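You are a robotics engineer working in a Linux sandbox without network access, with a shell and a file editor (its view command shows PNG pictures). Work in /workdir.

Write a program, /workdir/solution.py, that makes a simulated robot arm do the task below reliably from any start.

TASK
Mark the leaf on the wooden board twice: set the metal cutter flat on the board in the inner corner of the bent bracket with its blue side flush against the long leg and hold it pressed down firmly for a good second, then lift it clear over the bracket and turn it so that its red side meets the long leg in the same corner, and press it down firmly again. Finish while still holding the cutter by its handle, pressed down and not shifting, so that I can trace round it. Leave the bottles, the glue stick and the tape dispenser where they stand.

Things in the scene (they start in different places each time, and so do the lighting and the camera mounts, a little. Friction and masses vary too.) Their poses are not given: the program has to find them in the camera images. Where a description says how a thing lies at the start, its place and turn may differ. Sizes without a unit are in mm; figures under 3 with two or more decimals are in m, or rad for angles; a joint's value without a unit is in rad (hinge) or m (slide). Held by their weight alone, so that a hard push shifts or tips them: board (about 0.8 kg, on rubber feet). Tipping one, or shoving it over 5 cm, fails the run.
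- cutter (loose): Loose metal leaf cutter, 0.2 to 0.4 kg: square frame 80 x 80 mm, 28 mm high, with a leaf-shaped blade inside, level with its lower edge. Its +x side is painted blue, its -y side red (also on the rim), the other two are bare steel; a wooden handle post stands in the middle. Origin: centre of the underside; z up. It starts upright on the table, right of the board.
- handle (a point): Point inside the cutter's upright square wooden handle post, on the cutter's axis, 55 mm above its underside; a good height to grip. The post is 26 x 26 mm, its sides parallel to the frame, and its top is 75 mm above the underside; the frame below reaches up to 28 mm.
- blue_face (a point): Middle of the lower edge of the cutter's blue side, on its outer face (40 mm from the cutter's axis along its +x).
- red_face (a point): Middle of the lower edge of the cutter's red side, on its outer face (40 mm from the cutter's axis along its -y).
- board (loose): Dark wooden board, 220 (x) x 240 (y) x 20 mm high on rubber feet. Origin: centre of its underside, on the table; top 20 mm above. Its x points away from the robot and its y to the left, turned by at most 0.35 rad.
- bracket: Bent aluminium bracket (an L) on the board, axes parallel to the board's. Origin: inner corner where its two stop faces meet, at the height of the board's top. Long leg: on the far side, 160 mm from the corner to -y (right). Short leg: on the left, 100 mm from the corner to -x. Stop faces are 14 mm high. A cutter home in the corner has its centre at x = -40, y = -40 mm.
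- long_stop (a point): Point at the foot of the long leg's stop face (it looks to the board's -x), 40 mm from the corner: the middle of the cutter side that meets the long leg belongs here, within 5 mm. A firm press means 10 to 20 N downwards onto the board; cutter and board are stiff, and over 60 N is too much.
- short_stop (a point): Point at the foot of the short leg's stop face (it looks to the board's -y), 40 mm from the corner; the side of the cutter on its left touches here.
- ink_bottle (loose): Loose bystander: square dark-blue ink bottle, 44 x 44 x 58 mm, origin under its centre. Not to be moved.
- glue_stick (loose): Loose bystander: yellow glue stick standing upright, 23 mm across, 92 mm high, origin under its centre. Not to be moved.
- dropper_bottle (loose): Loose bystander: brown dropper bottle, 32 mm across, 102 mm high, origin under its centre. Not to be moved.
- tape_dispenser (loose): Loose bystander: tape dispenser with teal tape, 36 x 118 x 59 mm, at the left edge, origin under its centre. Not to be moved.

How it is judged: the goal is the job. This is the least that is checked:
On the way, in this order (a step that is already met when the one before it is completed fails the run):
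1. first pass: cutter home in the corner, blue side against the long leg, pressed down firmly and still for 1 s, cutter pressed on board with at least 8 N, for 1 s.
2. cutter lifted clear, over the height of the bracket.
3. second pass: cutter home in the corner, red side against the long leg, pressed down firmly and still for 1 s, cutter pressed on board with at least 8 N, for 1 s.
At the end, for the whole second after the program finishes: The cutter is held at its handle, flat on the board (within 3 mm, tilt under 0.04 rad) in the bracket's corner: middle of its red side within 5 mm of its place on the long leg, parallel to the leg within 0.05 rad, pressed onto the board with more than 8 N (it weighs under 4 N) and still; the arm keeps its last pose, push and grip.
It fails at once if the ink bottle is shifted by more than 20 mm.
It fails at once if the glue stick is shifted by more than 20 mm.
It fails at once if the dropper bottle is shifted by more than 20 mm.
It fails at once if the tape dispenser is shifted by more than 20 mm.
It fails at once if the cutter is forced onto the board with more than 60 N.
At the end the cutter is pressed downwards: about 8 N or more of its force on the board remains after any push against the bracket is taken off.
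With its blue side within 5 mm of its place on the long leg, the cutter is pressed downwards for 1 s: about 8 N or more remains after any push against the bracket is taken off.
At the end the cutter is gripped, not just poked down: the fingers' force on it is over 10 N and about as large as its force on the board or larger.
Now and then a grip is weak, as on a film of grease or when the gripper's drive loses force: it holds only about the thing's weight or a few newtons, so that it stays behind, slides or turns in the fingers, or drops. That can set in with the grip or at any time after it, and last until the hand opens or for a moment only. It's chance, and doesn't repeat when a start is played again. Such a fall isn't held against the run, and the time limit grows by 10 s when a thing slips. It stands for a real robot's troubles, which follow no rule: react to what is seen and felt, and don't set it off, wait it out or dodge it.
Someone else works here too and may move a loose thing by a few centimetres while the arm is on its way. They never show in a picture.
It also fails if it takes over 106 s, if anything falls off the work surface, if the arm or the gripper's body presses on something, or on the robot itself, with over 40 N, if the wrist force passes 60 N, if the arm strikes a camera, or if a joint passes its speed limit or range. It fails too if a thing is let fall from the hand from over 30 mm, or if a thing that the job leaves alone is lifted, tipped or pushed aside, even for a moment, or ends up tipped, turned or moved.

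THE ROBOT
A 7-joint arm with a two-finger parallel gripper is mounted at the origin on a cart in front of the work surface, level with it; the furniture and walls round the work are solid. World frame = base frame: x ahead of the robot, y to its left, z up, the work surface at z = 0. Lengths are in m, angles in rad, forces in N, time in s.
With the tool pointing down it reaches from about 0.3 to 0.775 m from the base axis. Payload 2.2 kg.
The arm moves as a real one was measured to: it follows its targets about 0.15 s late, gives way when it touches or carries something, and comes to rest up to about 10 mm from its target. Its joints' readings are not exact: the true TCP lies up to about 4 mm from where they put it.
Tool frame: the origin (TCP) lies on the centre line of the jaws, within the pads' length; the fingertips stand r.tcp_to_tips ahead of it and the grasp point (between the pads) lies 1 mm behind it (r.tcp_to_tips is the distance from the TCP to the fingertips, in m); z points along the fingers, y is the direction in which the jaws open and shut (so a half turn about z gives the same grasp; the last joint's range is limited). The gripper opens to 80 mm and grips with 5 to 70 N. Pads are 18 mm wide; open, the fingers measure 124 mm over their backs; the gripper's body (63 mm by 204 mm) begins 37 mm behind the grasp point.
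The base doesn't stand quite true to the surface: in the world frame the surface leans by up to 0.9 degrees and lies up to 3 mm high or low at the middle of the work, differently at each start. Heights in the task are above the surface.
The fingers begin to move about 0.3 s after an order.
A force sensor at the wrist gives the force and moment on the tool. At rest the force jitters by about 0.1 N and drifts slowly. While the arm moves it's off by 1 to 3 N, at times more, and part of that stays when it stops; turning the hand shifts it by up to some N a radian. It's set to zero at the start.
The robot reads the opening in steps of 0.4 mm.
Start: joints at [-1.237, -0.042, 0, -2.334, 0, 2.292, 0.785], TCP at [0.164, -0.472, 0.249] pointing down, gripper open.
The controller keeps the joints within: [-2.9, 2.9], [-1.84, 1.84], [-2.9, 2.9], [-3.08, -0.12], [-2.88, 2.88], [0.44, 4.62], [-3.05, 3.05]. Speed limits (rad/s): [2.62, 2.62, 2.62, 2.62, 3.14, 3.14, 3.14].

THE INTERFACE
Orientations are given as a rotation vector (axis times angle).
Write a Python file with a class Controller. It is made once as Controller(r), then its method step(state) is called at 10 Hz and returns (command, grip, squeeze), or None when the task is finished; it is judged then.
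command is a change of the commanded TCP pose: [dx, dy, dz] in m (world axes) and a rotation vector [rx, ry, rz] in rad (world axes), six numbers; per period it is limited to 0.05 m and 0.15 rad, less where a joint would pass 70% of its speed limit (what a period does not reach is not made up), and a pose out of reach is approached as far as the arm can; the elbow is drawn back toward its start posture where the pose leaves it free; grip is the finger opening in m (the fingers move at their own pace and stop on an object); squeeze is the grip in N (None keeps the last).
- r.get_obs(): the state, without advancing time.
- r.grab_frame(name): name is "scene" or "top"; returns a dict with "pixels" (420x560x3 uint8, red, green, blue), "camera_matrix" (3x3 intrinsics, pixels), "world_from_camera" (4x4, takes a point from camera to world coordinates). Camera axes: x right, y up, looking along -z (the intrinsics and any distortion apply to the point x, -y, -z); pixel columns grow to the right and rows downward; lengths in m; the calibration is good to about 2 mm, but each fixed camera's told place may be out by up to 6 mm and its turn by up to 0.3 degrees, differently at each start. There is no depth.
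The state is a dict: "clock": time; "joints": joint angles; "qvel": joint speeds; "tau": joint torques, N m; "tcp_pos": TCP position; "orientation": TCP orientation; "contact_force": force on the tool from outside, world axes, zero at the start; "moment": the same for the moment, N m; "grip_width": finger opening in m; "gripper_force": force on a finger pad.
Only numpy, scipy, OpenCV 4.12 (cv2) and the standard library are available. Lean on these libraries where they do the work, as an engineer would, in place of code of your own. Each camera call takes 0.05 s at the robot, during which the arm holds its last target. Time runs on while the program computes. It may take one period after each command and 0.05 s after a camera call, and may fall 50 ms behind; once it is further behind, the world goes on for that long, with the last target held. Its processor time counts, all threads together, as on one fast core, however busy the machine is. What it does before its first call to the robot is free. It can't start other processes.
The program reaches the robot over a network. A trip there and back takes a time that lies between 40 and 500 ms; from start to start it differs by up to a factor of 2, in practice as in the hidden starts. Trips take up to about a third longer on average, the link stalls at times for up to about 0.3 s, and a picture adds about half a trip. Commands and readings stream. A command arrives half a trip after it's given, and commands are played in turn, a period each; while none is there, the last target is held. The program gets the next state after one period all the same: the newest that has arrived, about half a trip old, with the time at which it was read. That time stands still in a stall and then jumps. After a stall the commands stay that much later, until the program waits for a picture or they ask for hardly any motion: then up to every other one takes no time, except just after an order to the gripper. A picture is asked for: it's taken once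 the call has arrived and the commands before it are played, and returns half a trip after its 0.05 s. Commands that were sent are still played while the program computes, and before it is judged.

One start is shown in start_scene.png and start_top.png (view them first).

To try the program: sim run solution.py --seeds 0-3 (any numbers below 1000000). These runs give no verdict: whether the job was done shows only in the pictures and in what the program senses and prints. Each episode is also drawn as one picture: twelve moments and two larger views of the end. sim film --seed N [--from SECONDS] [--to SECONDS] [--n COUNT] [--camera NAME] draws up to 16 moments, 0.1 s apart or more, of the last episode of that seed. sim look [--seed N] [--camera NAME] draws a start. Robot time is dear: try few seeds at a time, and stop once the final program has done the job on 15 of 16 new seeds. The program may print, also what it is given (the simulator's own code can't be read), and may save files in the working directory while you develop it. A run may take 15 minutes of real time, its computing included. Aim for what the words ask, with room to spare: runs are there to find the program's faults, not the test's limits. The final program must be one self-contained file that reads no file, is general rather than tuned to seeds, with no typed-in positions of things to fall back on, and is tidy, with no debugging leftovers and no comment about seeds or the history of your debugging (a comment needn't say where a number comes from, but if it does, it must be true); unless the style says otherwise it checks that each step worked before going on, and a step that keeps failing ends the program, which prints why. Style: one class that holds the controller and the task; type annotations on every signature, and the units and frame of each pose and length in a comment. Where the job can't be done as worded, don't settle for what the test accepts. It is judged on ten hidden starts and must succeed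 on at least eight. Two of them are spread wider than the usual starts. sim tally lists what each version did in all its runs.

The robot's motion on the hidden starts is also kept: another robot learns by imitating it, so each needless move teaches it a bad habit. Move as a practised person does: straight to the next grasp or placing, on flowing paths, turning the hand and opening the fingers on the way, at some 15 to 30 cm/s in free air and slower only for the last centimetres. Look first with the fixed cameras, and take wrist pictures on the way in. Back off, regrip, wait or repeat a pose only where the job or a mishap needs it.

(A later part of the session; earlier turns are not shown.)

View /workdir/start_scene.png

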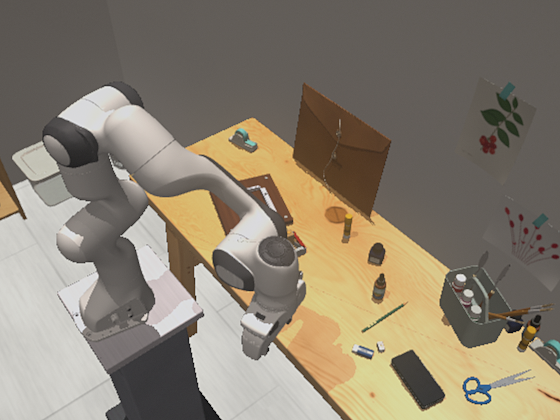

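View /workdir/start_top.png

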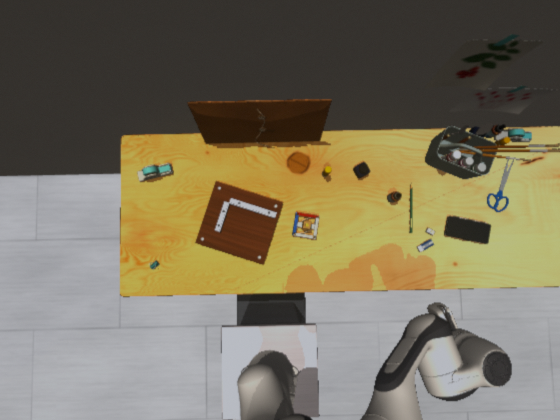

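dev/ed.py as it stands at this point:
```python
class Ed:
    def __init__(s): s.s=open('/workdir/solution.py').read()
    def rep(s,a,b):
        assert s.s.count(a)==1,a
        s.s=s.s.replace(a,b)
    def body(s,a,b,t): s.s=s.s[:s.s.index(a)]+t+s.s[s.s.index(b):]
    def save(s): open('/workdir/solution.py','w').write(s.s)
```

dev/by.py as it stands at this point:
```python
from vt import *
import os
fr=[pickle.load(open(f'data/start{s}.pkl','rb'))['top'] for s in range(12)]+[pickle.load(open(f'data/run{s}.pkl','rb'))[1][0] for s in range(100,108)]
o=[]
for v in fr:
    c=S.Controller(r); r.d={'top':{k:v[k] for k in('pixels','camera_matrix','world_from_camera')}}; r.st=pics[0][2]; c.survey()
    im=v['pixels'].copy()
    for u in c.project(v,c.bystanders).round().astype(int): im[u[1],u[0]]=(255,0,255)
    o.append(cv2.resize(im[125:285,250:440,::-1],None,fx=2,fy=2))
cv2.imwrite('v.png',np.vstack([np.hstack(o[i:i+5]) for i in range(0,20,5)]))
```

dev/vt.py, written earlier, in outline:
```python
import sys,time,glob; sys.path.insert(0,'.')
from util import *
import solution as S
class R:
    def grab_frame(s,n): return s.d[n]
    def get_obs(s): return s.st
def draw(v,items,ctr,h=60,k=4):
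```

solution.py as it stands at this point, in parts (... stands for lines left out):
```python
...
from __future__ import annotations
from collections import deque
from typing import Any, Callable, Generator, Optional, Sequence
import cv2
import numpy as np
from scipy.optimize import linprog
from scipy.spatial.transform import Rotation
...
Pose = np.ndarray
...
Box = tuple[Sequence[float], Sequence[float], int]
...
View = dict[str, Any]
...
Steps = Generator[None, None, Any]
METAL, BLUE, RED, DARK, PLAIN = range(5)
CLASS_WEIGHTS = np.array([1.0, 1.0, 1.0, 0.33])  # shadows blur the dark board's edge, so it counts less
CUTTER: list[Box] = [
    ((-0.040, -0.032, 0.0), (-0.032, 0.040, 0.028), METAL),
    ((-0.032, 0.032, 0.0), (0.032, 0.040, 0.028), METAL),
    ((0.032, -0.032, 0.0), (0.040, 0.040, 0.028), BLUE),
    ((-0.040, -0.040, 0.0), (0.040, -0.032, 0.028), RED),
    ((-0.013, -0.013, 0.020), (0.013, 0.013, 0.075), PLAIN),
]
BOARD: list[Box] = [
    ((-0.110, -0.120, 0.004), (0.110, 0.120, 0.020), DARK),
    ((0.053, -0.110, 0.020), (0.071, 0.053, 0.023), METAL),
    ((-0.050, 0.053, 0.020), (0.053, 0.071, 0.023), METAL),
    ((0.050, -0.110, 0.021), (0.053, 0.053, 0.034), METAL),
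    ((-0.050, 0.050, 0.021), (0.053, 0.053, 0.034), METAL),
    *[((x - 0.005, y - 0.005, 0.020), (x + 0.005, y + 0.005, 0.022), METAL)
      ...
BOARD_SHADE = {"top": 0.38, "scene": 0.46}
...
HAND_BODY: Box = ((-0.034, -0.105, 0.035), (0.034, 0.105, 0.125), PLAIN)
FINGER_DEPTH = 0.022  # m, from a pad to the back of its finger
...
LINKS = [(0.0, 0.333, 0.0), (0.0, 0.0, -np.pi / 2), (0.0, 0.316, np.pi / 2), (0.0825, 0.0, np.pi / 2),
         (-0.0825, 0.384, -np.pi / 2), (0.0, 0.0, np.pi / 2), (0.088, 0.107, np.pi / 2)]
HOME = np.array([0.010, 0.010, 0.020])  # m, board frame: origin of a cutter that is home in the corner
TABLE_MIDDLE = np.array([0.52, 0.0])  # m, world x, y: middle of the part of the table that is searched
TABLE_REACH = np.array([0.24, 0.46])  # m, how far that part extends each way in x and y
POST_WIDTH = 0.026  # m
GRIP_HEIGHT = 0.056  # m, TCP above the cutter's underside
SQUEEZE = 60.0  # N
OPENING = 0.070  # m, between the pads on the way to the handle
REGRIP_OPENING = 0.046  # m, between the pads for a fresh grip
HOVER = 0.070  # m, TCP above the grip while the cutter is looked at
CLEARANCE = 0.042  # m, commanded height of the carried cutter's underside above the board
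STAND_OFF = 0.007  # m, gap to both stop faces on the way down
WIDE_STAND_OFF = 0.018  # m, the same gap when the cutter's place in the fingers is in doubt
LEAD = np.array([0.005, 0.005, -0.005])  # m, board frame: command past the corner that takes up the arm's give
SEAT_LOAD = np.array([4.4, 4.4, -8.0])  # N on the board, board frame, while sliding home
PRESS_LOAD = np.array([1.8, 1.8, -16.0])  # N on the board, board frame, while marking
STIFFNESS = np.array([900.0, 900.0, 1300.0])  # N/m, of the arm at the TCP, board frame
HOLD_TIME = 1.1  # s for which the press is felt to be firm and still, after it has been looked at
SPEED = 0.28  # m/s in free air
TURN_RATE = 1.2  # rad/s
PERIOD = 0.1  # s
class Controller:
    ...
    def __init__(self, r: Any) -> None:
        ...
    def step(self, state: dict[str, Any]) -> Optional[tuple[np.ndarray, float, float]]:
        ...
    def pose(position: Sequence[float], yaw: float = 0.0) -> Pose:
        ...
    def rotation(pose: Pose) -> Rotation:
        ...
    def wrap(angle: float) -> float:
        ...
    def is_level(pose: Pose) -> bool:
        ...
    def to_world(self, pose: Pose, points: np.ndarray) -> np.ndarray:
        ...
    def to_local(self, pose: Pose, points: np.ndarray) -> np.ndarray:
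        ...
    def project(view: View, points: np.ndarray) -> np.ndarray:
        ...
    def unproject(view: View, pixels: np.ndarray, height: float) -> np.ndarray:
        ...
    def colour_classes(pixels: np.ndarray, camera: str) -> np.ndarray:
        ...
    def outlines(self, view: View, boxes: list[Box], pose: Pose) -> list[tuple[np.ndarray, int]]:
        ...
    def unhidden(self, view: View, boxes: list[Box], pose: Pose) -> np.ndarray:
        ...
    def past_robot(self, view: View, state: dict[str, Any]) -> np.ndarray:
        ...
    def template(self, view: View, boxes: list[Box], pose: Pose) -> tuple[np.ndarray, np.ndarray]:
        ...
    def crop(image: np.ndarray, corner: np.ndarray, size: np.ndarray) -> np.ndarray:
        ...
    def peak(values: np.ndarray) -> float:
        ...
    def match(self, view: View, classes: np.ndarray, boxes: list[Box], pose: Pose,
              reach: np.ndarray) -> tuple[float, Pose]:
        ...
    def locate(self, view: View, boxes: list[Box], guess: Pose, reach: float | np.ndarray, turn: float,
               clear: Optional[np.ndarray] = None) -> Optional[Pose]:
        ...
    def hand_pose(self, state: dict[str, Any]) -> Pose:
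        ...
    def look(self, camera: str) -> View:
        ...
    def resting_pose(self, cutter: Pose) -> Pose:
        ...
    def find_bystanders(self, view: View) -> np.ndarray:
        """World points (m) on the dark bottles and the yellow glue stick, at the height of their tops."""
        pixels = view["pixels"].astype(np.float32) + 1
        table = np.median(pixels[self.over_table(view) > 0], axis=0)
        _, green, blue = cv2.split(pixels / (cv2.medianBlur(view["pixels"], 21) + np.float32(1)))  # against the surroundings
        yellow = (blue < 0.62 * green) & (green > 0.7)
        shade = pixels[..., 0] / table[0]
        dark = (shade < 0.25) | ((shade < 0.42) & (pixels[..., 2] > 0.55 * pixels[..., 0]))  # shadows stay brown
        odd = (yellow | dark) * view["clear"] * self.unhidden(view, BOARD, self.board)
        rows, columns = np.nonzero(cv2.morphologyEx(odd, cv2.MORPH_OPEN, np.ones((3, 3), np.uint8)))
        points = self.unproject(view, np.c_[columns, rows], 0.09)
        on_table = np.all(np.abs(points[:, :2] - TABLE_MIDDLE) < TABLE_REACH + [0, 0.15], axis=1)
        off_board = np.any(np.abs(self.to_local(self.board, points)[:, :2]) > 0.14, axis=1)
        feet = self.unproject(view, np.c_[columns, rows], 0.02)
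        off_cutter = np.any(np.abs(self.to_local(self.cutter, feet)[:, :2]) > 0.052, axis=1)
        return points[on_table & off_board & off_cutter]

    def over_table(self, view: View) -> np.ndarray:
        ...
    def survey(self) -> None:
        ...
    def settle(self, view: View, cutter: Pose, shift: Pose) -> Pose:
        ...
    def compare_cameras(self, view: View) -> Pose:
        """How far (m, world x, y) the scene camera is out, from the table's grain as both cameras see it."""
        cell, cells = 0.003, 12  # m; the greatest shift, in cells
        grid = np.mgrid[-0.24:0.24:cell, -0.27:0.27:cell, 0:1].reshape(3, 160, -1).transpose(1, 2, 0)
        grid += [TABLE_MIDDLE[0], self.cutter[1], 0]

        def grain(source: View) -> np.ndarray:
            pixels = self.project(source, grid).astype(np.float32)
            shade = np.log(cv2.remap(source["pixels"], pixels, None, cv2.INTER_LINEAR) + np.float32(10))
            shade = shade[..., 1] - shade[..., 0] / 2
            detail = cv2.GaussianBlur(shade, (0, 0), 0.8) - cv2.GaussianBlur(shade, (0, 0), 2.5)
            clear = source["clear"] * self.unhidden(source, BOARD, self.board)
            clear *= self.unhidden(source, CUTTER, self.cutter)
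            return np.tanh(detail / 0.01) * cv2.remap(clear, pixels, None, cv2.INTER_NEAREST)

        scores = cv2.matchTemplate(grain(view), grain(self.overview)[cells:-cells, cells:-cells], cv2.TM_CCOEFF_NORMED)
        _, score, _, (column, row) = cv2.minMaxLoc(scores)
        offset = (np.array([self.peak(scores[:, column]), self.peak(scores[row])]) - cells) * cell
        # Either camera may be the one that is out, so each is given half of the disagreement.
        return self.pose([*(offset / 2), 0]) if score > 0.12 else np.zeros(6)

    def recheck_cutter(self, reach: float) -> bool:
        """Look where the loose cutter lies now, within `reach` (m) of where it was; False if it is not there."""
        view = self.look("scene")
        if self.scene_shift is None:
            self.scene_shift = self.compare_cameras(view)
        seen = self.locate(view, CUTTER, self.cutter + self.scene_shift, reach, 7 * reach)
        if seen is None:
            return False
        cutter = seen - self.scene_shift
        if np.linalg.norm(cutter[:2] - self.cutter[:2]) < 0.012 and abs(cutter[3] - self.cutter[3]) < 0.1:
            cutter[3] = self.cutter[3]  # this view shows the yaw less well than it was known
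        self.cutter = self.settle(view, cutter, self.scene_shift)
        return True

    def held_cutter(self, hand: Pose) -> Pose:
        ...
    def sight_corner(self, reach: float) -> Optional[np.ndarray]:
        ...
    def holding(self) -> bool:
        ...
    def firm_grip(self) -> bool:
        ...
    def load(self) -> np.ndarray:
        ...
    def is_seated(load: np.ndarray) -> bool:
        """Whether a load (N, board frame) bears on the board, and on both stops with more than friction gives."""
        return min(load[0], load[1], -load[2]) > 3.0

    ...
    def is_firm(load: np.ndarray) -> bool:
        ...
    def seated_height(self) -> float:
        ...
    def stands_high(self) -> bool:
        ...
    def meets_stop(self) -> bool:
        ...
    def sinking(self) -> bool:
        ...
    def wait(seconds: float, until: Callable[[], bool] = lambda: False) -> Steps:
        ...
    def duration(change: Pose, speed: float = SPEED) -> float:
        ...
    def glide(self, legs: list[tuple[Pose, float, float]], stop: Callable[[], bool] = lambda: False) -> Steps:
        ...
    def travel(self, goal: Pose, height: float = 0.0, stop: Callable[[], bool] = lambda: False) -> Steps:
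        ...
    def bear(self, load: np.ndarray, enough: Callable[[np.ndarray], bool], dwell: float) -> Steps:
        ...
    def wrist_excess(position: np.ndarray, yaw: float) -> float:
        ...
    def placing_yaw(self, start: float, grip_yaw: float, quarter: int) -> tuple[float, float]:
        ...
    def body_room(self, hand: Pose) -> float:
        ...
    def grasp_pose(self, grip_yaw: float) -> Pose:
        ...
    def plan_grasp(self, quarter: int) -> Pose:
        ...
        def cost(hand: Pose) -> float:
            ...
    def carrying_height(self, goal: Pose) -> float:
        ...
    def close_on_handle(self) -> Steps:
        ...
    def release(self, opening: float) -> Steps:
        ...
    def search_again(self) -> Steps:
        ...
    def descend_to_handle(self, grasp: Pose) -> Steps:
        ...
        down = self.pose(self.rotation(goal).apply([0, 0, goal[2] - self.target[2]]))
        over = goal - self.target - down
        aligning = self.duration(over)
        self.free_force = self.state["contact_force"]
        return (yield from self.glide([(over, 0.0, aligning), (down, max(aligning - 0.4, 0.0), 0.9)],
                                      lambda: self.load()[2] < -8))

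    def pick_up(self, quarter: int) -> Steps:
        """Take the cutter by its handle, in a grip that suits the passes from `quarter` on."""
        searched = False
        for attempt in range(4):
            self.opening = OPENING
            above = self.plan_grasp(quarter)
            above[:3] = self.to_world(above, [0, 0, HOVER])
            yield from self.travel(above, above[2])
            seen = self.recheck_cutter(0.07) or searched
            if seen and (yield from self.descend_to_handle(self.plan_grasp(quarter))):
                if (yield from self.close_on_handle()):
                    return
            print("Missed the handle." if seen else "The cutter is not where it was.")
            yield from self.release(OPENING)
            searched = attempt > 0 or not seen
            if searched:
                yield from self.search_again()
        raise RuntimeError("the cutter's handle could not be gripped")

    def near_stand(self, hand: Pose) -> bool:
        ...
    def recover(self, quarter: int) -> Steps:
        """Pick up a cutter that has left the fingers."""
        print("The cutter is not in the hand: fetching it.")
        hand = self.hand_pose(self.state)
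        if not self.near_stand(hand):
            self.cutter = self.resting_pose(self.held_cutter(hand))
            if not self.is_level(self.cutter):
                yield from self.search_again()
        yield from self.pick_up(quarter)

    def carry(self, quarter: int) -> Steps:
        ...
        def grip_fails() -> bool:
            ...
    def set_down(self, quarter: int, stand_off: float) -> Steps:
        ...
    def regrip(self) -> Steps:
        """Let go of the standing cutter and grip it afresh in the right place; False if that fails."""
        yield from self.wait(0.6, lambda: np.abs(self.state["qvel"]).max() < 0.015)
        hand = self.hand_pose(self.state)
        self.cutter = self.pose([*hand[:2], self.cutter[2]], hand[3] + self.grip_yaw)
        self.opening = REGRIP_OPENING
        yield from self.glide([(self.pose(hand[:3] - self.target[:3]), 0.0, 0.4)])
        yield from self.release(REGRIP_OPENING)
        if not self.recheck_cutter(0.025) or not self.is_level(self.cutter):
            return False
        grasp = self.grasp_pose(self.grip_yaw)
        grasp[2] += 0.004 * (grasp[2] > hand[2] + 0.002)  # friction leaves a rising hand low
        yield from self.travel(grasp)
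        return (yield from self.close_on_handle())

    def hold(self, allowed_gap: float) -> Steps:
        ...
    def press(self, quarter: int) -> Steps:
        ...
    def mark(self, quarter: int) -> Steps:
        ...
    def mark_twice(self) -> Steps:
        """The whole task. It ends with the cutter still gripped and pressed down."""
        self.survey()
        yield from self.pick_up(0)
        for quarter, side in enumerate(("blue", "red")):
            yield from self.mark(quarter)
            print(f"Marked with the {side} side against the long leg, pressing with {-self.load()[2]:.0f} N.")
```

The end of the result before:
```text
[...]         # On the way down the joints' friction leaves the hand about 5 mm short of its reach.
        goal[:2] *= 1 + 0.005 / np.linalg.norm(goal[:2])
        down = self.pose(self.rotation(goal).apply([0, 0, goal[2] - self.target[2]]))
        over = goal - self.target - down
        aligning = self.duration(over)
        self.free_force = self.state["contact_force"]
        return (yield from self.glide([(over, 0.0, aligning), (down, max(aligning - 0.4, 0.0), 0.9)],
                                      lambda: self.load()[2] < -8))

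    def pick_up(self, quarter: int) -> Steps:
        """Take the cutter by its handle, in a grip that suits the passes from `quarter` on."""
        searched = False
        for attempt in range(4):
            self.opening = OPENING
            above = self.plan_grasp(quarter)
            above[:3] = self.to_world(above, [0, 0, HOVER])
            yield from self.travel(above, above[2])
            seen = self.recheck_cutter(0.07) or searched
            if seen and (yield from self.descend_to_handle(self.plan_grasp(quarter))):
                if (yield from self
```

```bash
cd /workdir; python3 - <<'E'
import sys; sys.path.insert(0,'dev')
from ed import Ed
e=Ed()
e.rep('''        _, green, blue = cv2.split(pixels / (cv2.medianBlur(view["pixels"], 21) + np.float32(1)))  # against the surroundings
''','''        surroundings = cv2.medianBlur(view["pixels"], 21) + np.float32(1)
        _, green, blue = cv2.split(pixels / surroundings)
''')
e.rep("(shade < 0.25)","(shade < 0.3)")
e.rep("np.mgrid[-0.24:0.24:cell, -0.27:0.27:cell, 0:1].reshape(3, 160, -1).transpose(1, 2, 0)","np.moveaxis(np.mgrid[-0.24:0.24:cell, -0.27:0.27:cell, 0:1][..., 0], 0, -1)  # m, world frame")
e.rep('''recheck_cutter(self, reach: float) -> bool:
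        """Look where the loose cutter lies now, within `reach` (m) of where it was; False if it is not there."""''','''recheck_cutter(self, reach: float, turn: float) -> bool:
        """Look where the loose cutter lies now; False if not within `reach` (m) and `turn` (rad) of where it was."""''')
e.rep("reach, 7 * reach)","reach, turn)")
e.rep("recheck_cutter(0.025)","recheck_cutter(0.025, 0.2)")
e.rep("recheck_cutter(0.07)","recheck_cutter(0.07, turn)")
e.rep('''pick_up(self, quarter: int) -> Steps:
        """Take the cutter by its handle, in a grip that suits the passes from `quarter` on."""''','''pick_up(self, quarter: int, turn: float) -> Steps:
        """Grip the cutter, which may have turned by `turn` (rad), so as to suit the passes from `quarter` on."""''')
e.rep("self.pick_up(quarter)","self.pick_up(quarter, np.pi)")
e.rep("self.pick_up(0)","self.pick_up(0, 0.5)")
e.rep('''        """Whether a load (N, board frame) bears on the board, and on both stops with more than friction gives."""''','''        """Whether a load (N, board frame) bears on the board and on both stops."""''')
e.save()
E
awk 'length>120' solution.py; python3 dev/by.py; sim run solution.py --seeds 200-215 > final.log; sed 's/peaks (forces.*limit)//' final.log | grep -v -e printed -e drawn
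```

```text
seed 200: ran (22.67 s, 0.89 s of it while the program computed)
  : {'wrist_N': 16.19, 'joint_speed': 0.36}
    Marked with the blue side against the long leg, pressing with 15 N.
    Marked with the red side against the long leg, pressing with 15 N.
seed 201: ran (24.27 s, 0.9 s of it while the program computed)
  : {'wrist_N': 17.6, 'joint_speed': 0.37}
    Marked with the blue side against the long leg, pressing with 16 N.
    Marked with the red side against the long leg, pressing with 15 N.
seed 202: ran (23.64 s, 0.95 s of it while the program computed)
  : {'wrist_N': 17.64, 'joint_speed': 0.38}
    Marked with the blue side against the long leg, pressing with 15 N.
    Marked with the red side against the long leg, pressing with 15 N.
seed 203: ran (22.92 s, 0.88 s of it while the program computed)
  : {'wrist_N': 16.51, 'joint_speed': 0.36}; upsets: ['cutter was moved 23 mm at 2.7 s']
    Marked with the blue side against the long leg, pressing with 15 N.
    Marked with the red side against the long leg, pressing with 16 N.
seed 204: ran (22.44 s, 0.86 s of it while the program computed)
  : {'wrist_N': 17.3, 'joint_speed': 0.36}
    Marked with the blue side against the long leg, pressing with 15 N.
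    Marked with the red side against the long leg, pressing with 15 N.
seed 205: ran (25.52 s, 0.77 s of it while the program computed)
  : {'wrist_N': 18.76, 'joint_speed': 0.54}; upsets: ['cutter was moved 21 mm at 1.8 s']
    Marked with the blue side against the long leg, pressing with 15 N.
    Marked with the red side against the long leg, pressing with 15 N.
seed 206: ran (25.35 s, 1.11 s of it while the program computed)
  : {'wrist_N': 15.87, 'joint_speed': 0.48}; upsets: ['cutter was moved 22 mm at 3.5 s']
    Marked with the blue side against the long leg, pressing with 18 N.
    Marked with the red side against the long leg, pressing with 15 N.
seed 207: ran (24.5 s, 0.73 s of it while the program computed)
  : {'wrist_N': 15.28, 'joint_speed': 0.37}; upsets: ['cutter was moved 16 mm at 1.8 s']
    Marked with the blue side against the long leg, pressing with 15 N.
    Marked with the red side against the long leg, pressing with 15 N.
seed 208: ran (23.4 s, 0.79 s of it while the program computed)
  : {'wrist_N': 15.9, 'joint_speed': 0.37}
    Marked with the blue side against the long leg, pressing with 15 N.
    Marked with the red side against the long leg, pressing with 15 N.
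seed 209: ran (26.45 s, 0.68 s of it while the program computed)
  : {'wrist_N': 14.48, 'joint_speed': 0.36}
    The grip is weak: putting the cutter back.
    Marked with the blue side against the long leg, pressing with 15 N.
    Marked with the red side against the long leg, pressing with 15 N.
seed 210: ran (23.41 s, 0.84 s of it while the program computed)
  : {'wrist_N': 14.11, 'joint_speed': 0.38}; upsets: ['cutter was moved 23 mm at 2.2 s']
    Marked with the blue side against the long leg, pressing with 15 N.
    Marked with the red side against the long leg, pressing with 15 N.
seed 211: ran (24.12 s, 0.84 s of it while the program computed)
  : {'wrist_N': 13.64, 'joint_speed': 0.37}; upsets: ['cutter was moved 22 mm at 2.5 s']
    Marked with the blue side against the long leg, pressing with 17 N.
    Marked with the red side against the long leg, pressing with 16 N.
seed 212: ran (24.78 s, 0.97 s of it while the program computed)
  : {'wrist_N': 17.58, 'joint_speed': 0.38}
    Marked with the blue side against the long leg, pressing with 15 N.
    Marked with the red side against the long leg, pressing with 16 N.
seed 213: ran (23.29 s, 0.75 s of it while the program computed)
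  : {'wrist_N': 15.72, 'joint_speed': 0.55}
    Marked with the blue side against the long leg, pressing with 15 N.
    Marked with the red side against the long leg, pressing with 15 N.
seed 214: ran (25.72 s, 0.91 s of it while the program computed)
  : {'wrist_N': 14.55, 'joint_speed': 0.5}; upsets: ['cutter was moved 24 mm at 2.6 s']
    Marked with the blue side against the long leg, pressing with 17 N.
    Marked with the red side against the long leg, pressing with 16 N.
seed 215: ran (23.92 s, 1.48 s of it while the program computed)
  : {'wrist_N': 15.18, 'joint_speed': 0.36}; upsets: ['cutter was moved 25 mm at 2.5 s']
    Marked with the blue side against the long leg, pressing with 16 N.
    Marked with the red side against the long leg, pressing with 16 N.
16 run
```

```bash
cd /workdir; python3 - <<'E'
import re,cv2,numpy as np
o=[];p=[]
for s,f in re.findall(r'seed (\d+) drawn, picture: (\S+)',open('final.log').read()):
    im=cv2.imread(f); a=cv2.resize(im[675+110:675+290,600+190:600+430],None,fx=2,fy=2,interpolation=cv2.INTER_CUBIC)
    cv2.putText(a,s,(5,20),0,.7,(0,255,255),2); o.append(a)
    st=im[0:225,0:300]; en=im[450:675,900:1200]
    p.append(cv2.resize(np.hstack([x[50:175,115:235] for x in (st,cv2.absdiff(st,en))]),None,fx=2,fy=2,interpolation=cv2.INTER_CUBIC))
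cv2.imwrite('v.png',np.vstack([np.hstack(o[i:i+4]) for i in range(0,16,4)]))
cv2.imwrite('v2.png',np.vstack([np.hstack(p[i:i+4]) for i in range(0,16,4)]))
E
sim tally; grep -n -i -e seed -e debug solution.py
```

View /workdir/v.png

View /workdir/v2.png

```text
version 1, dev/cap.py: 2 runs, on seeds 0-1; peak wrist force 0 N, highest fall 0 mm, largest shift of a thing to be left alone 0 mm
version 2, dev/cap.py: 12 runs, on seeds 0-11; peak wrist force 0 N, highest fall 0 mm, largest shift of a thing to be left alone 0 mm
version 3, dev/probe.py: 1 runs, on seeds 0; peak wrist force 20 N, highest fall 0 mm, largest shift of a thing to be left alone 0 mm
version 4, dev/logged.py: 2 runs, on seeds 0-1; peak wrist force 16 N, highest fall 0 mm, largest shift of a thing to be left alone 0 mm
version 5, dev/logged.py: 8 runs, on seeds 2-9; peak wrist force 22 N, highest fall 0 mm, largest shift of a thing to be left alone 0 mm
version 6, dev/logged.py: 6 runs, on seeds 0-5; peak wrist force 26 N, highest fall 39 mm, largest shift of a thing to be left alone 0 mm
version 7, dev/logged.py: 6 runs, on seeds 0-5; peak wrist force 34 N, highest fall 25 mm, largest shift of a thing to be left alone 0 mm
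version 8, dev/logged.py: 8 runs, on seeds 100-107; peak wrist force 17 N, highest fall 0 mm, largest shift of a thing to be left alone 0 mm
version 9, solution.py as it stands: 16 runs, on seeds 200-215; peak wrist force 19 N, highest fall 0 mm, largest shift of a thing to be left alone 0 mm
```

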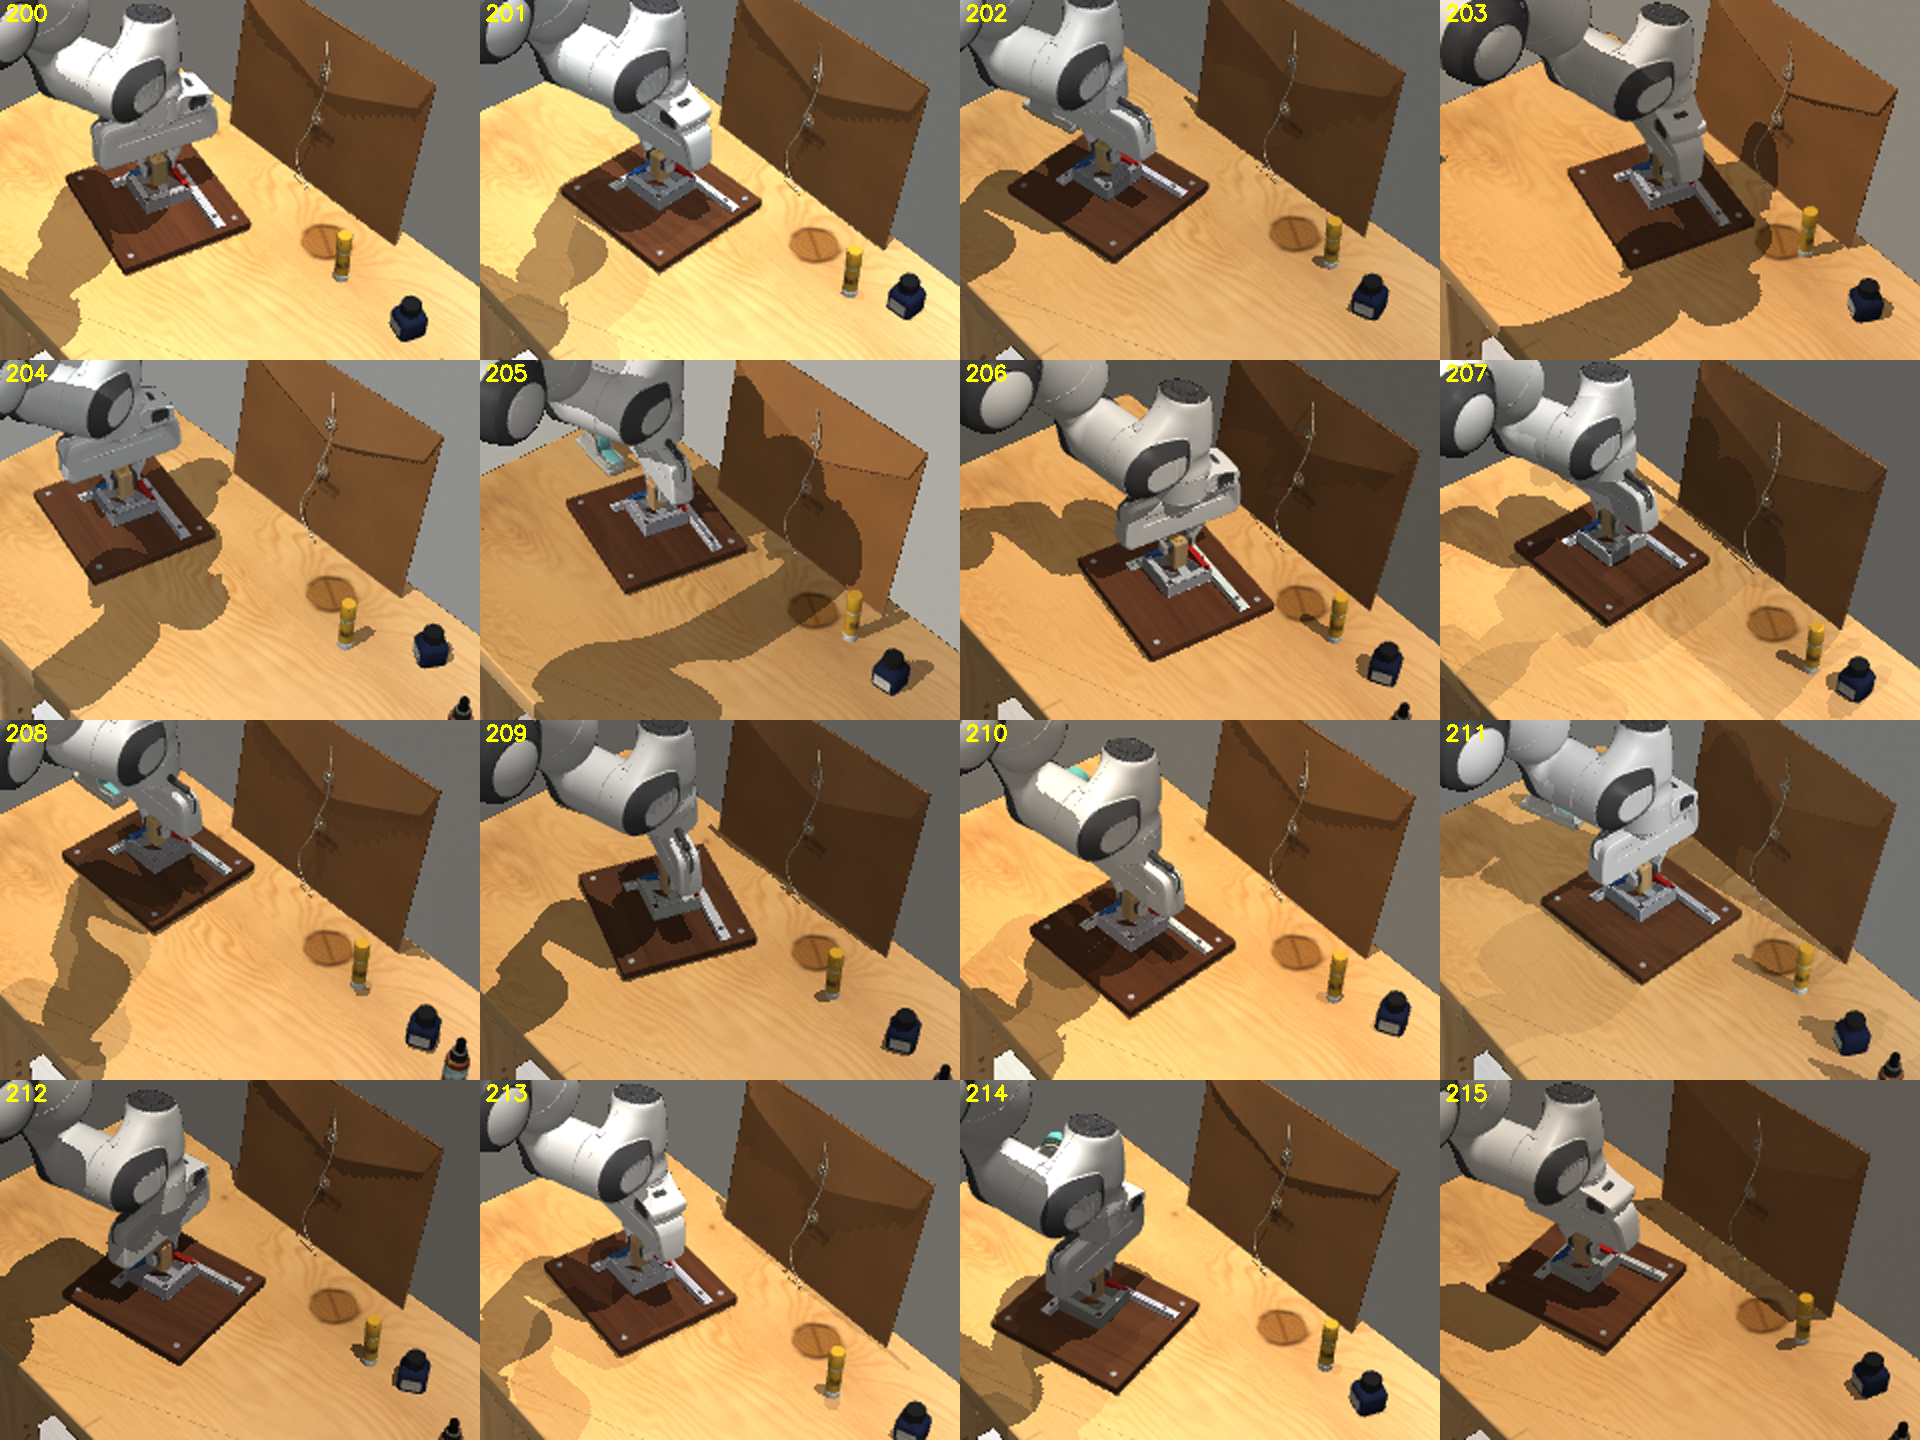

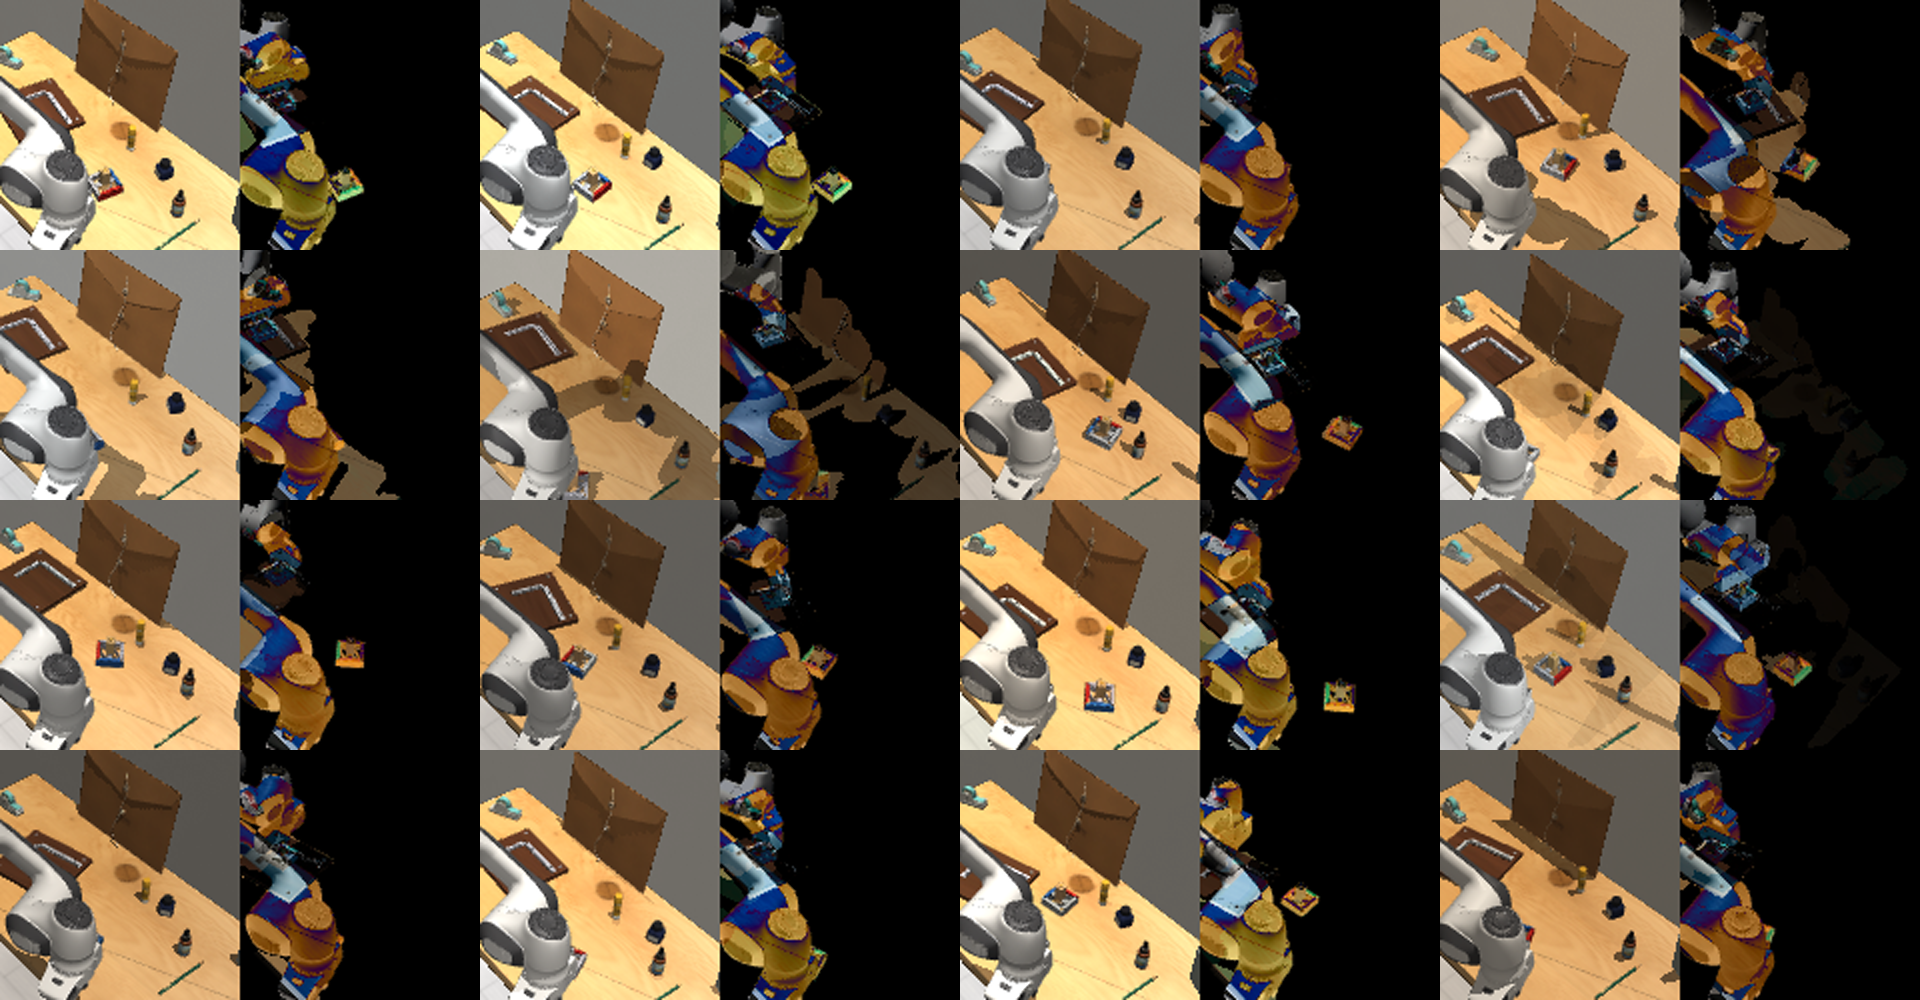

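```bash
cd /workdir; cat > dev/ft.py <<'E'
from vt import *
n=bad=0
for sd in list(range(10))+list(range(100,108)):
    log,views,by=pickle.load(open(f'data/run{sd}.pkl','rb'))
    for v in views:
        if v['cam']!='scene' or v['state']['grip_width']<.055: continue
        g,p=[(g,p) for b,g,p in v['fits'] if not b][0]
        v['camera']='scene'; v['classes']=c.colour_classes(v['pixels'],'scene')
        k=c.locate(v,S.CUTTER,g+c.pose([.02,-.02,0],1.0),.07,np.pi); n+=1
        if k is None or abs(c.wrap(k[3]-p[3]))>.1 or np.abs(k-p)[:2].max()>.004: bad+=1; print(sd,f(k),f(p))
print(n,bad)
E
python3 dev/ft.py
```

```text
21 0
```

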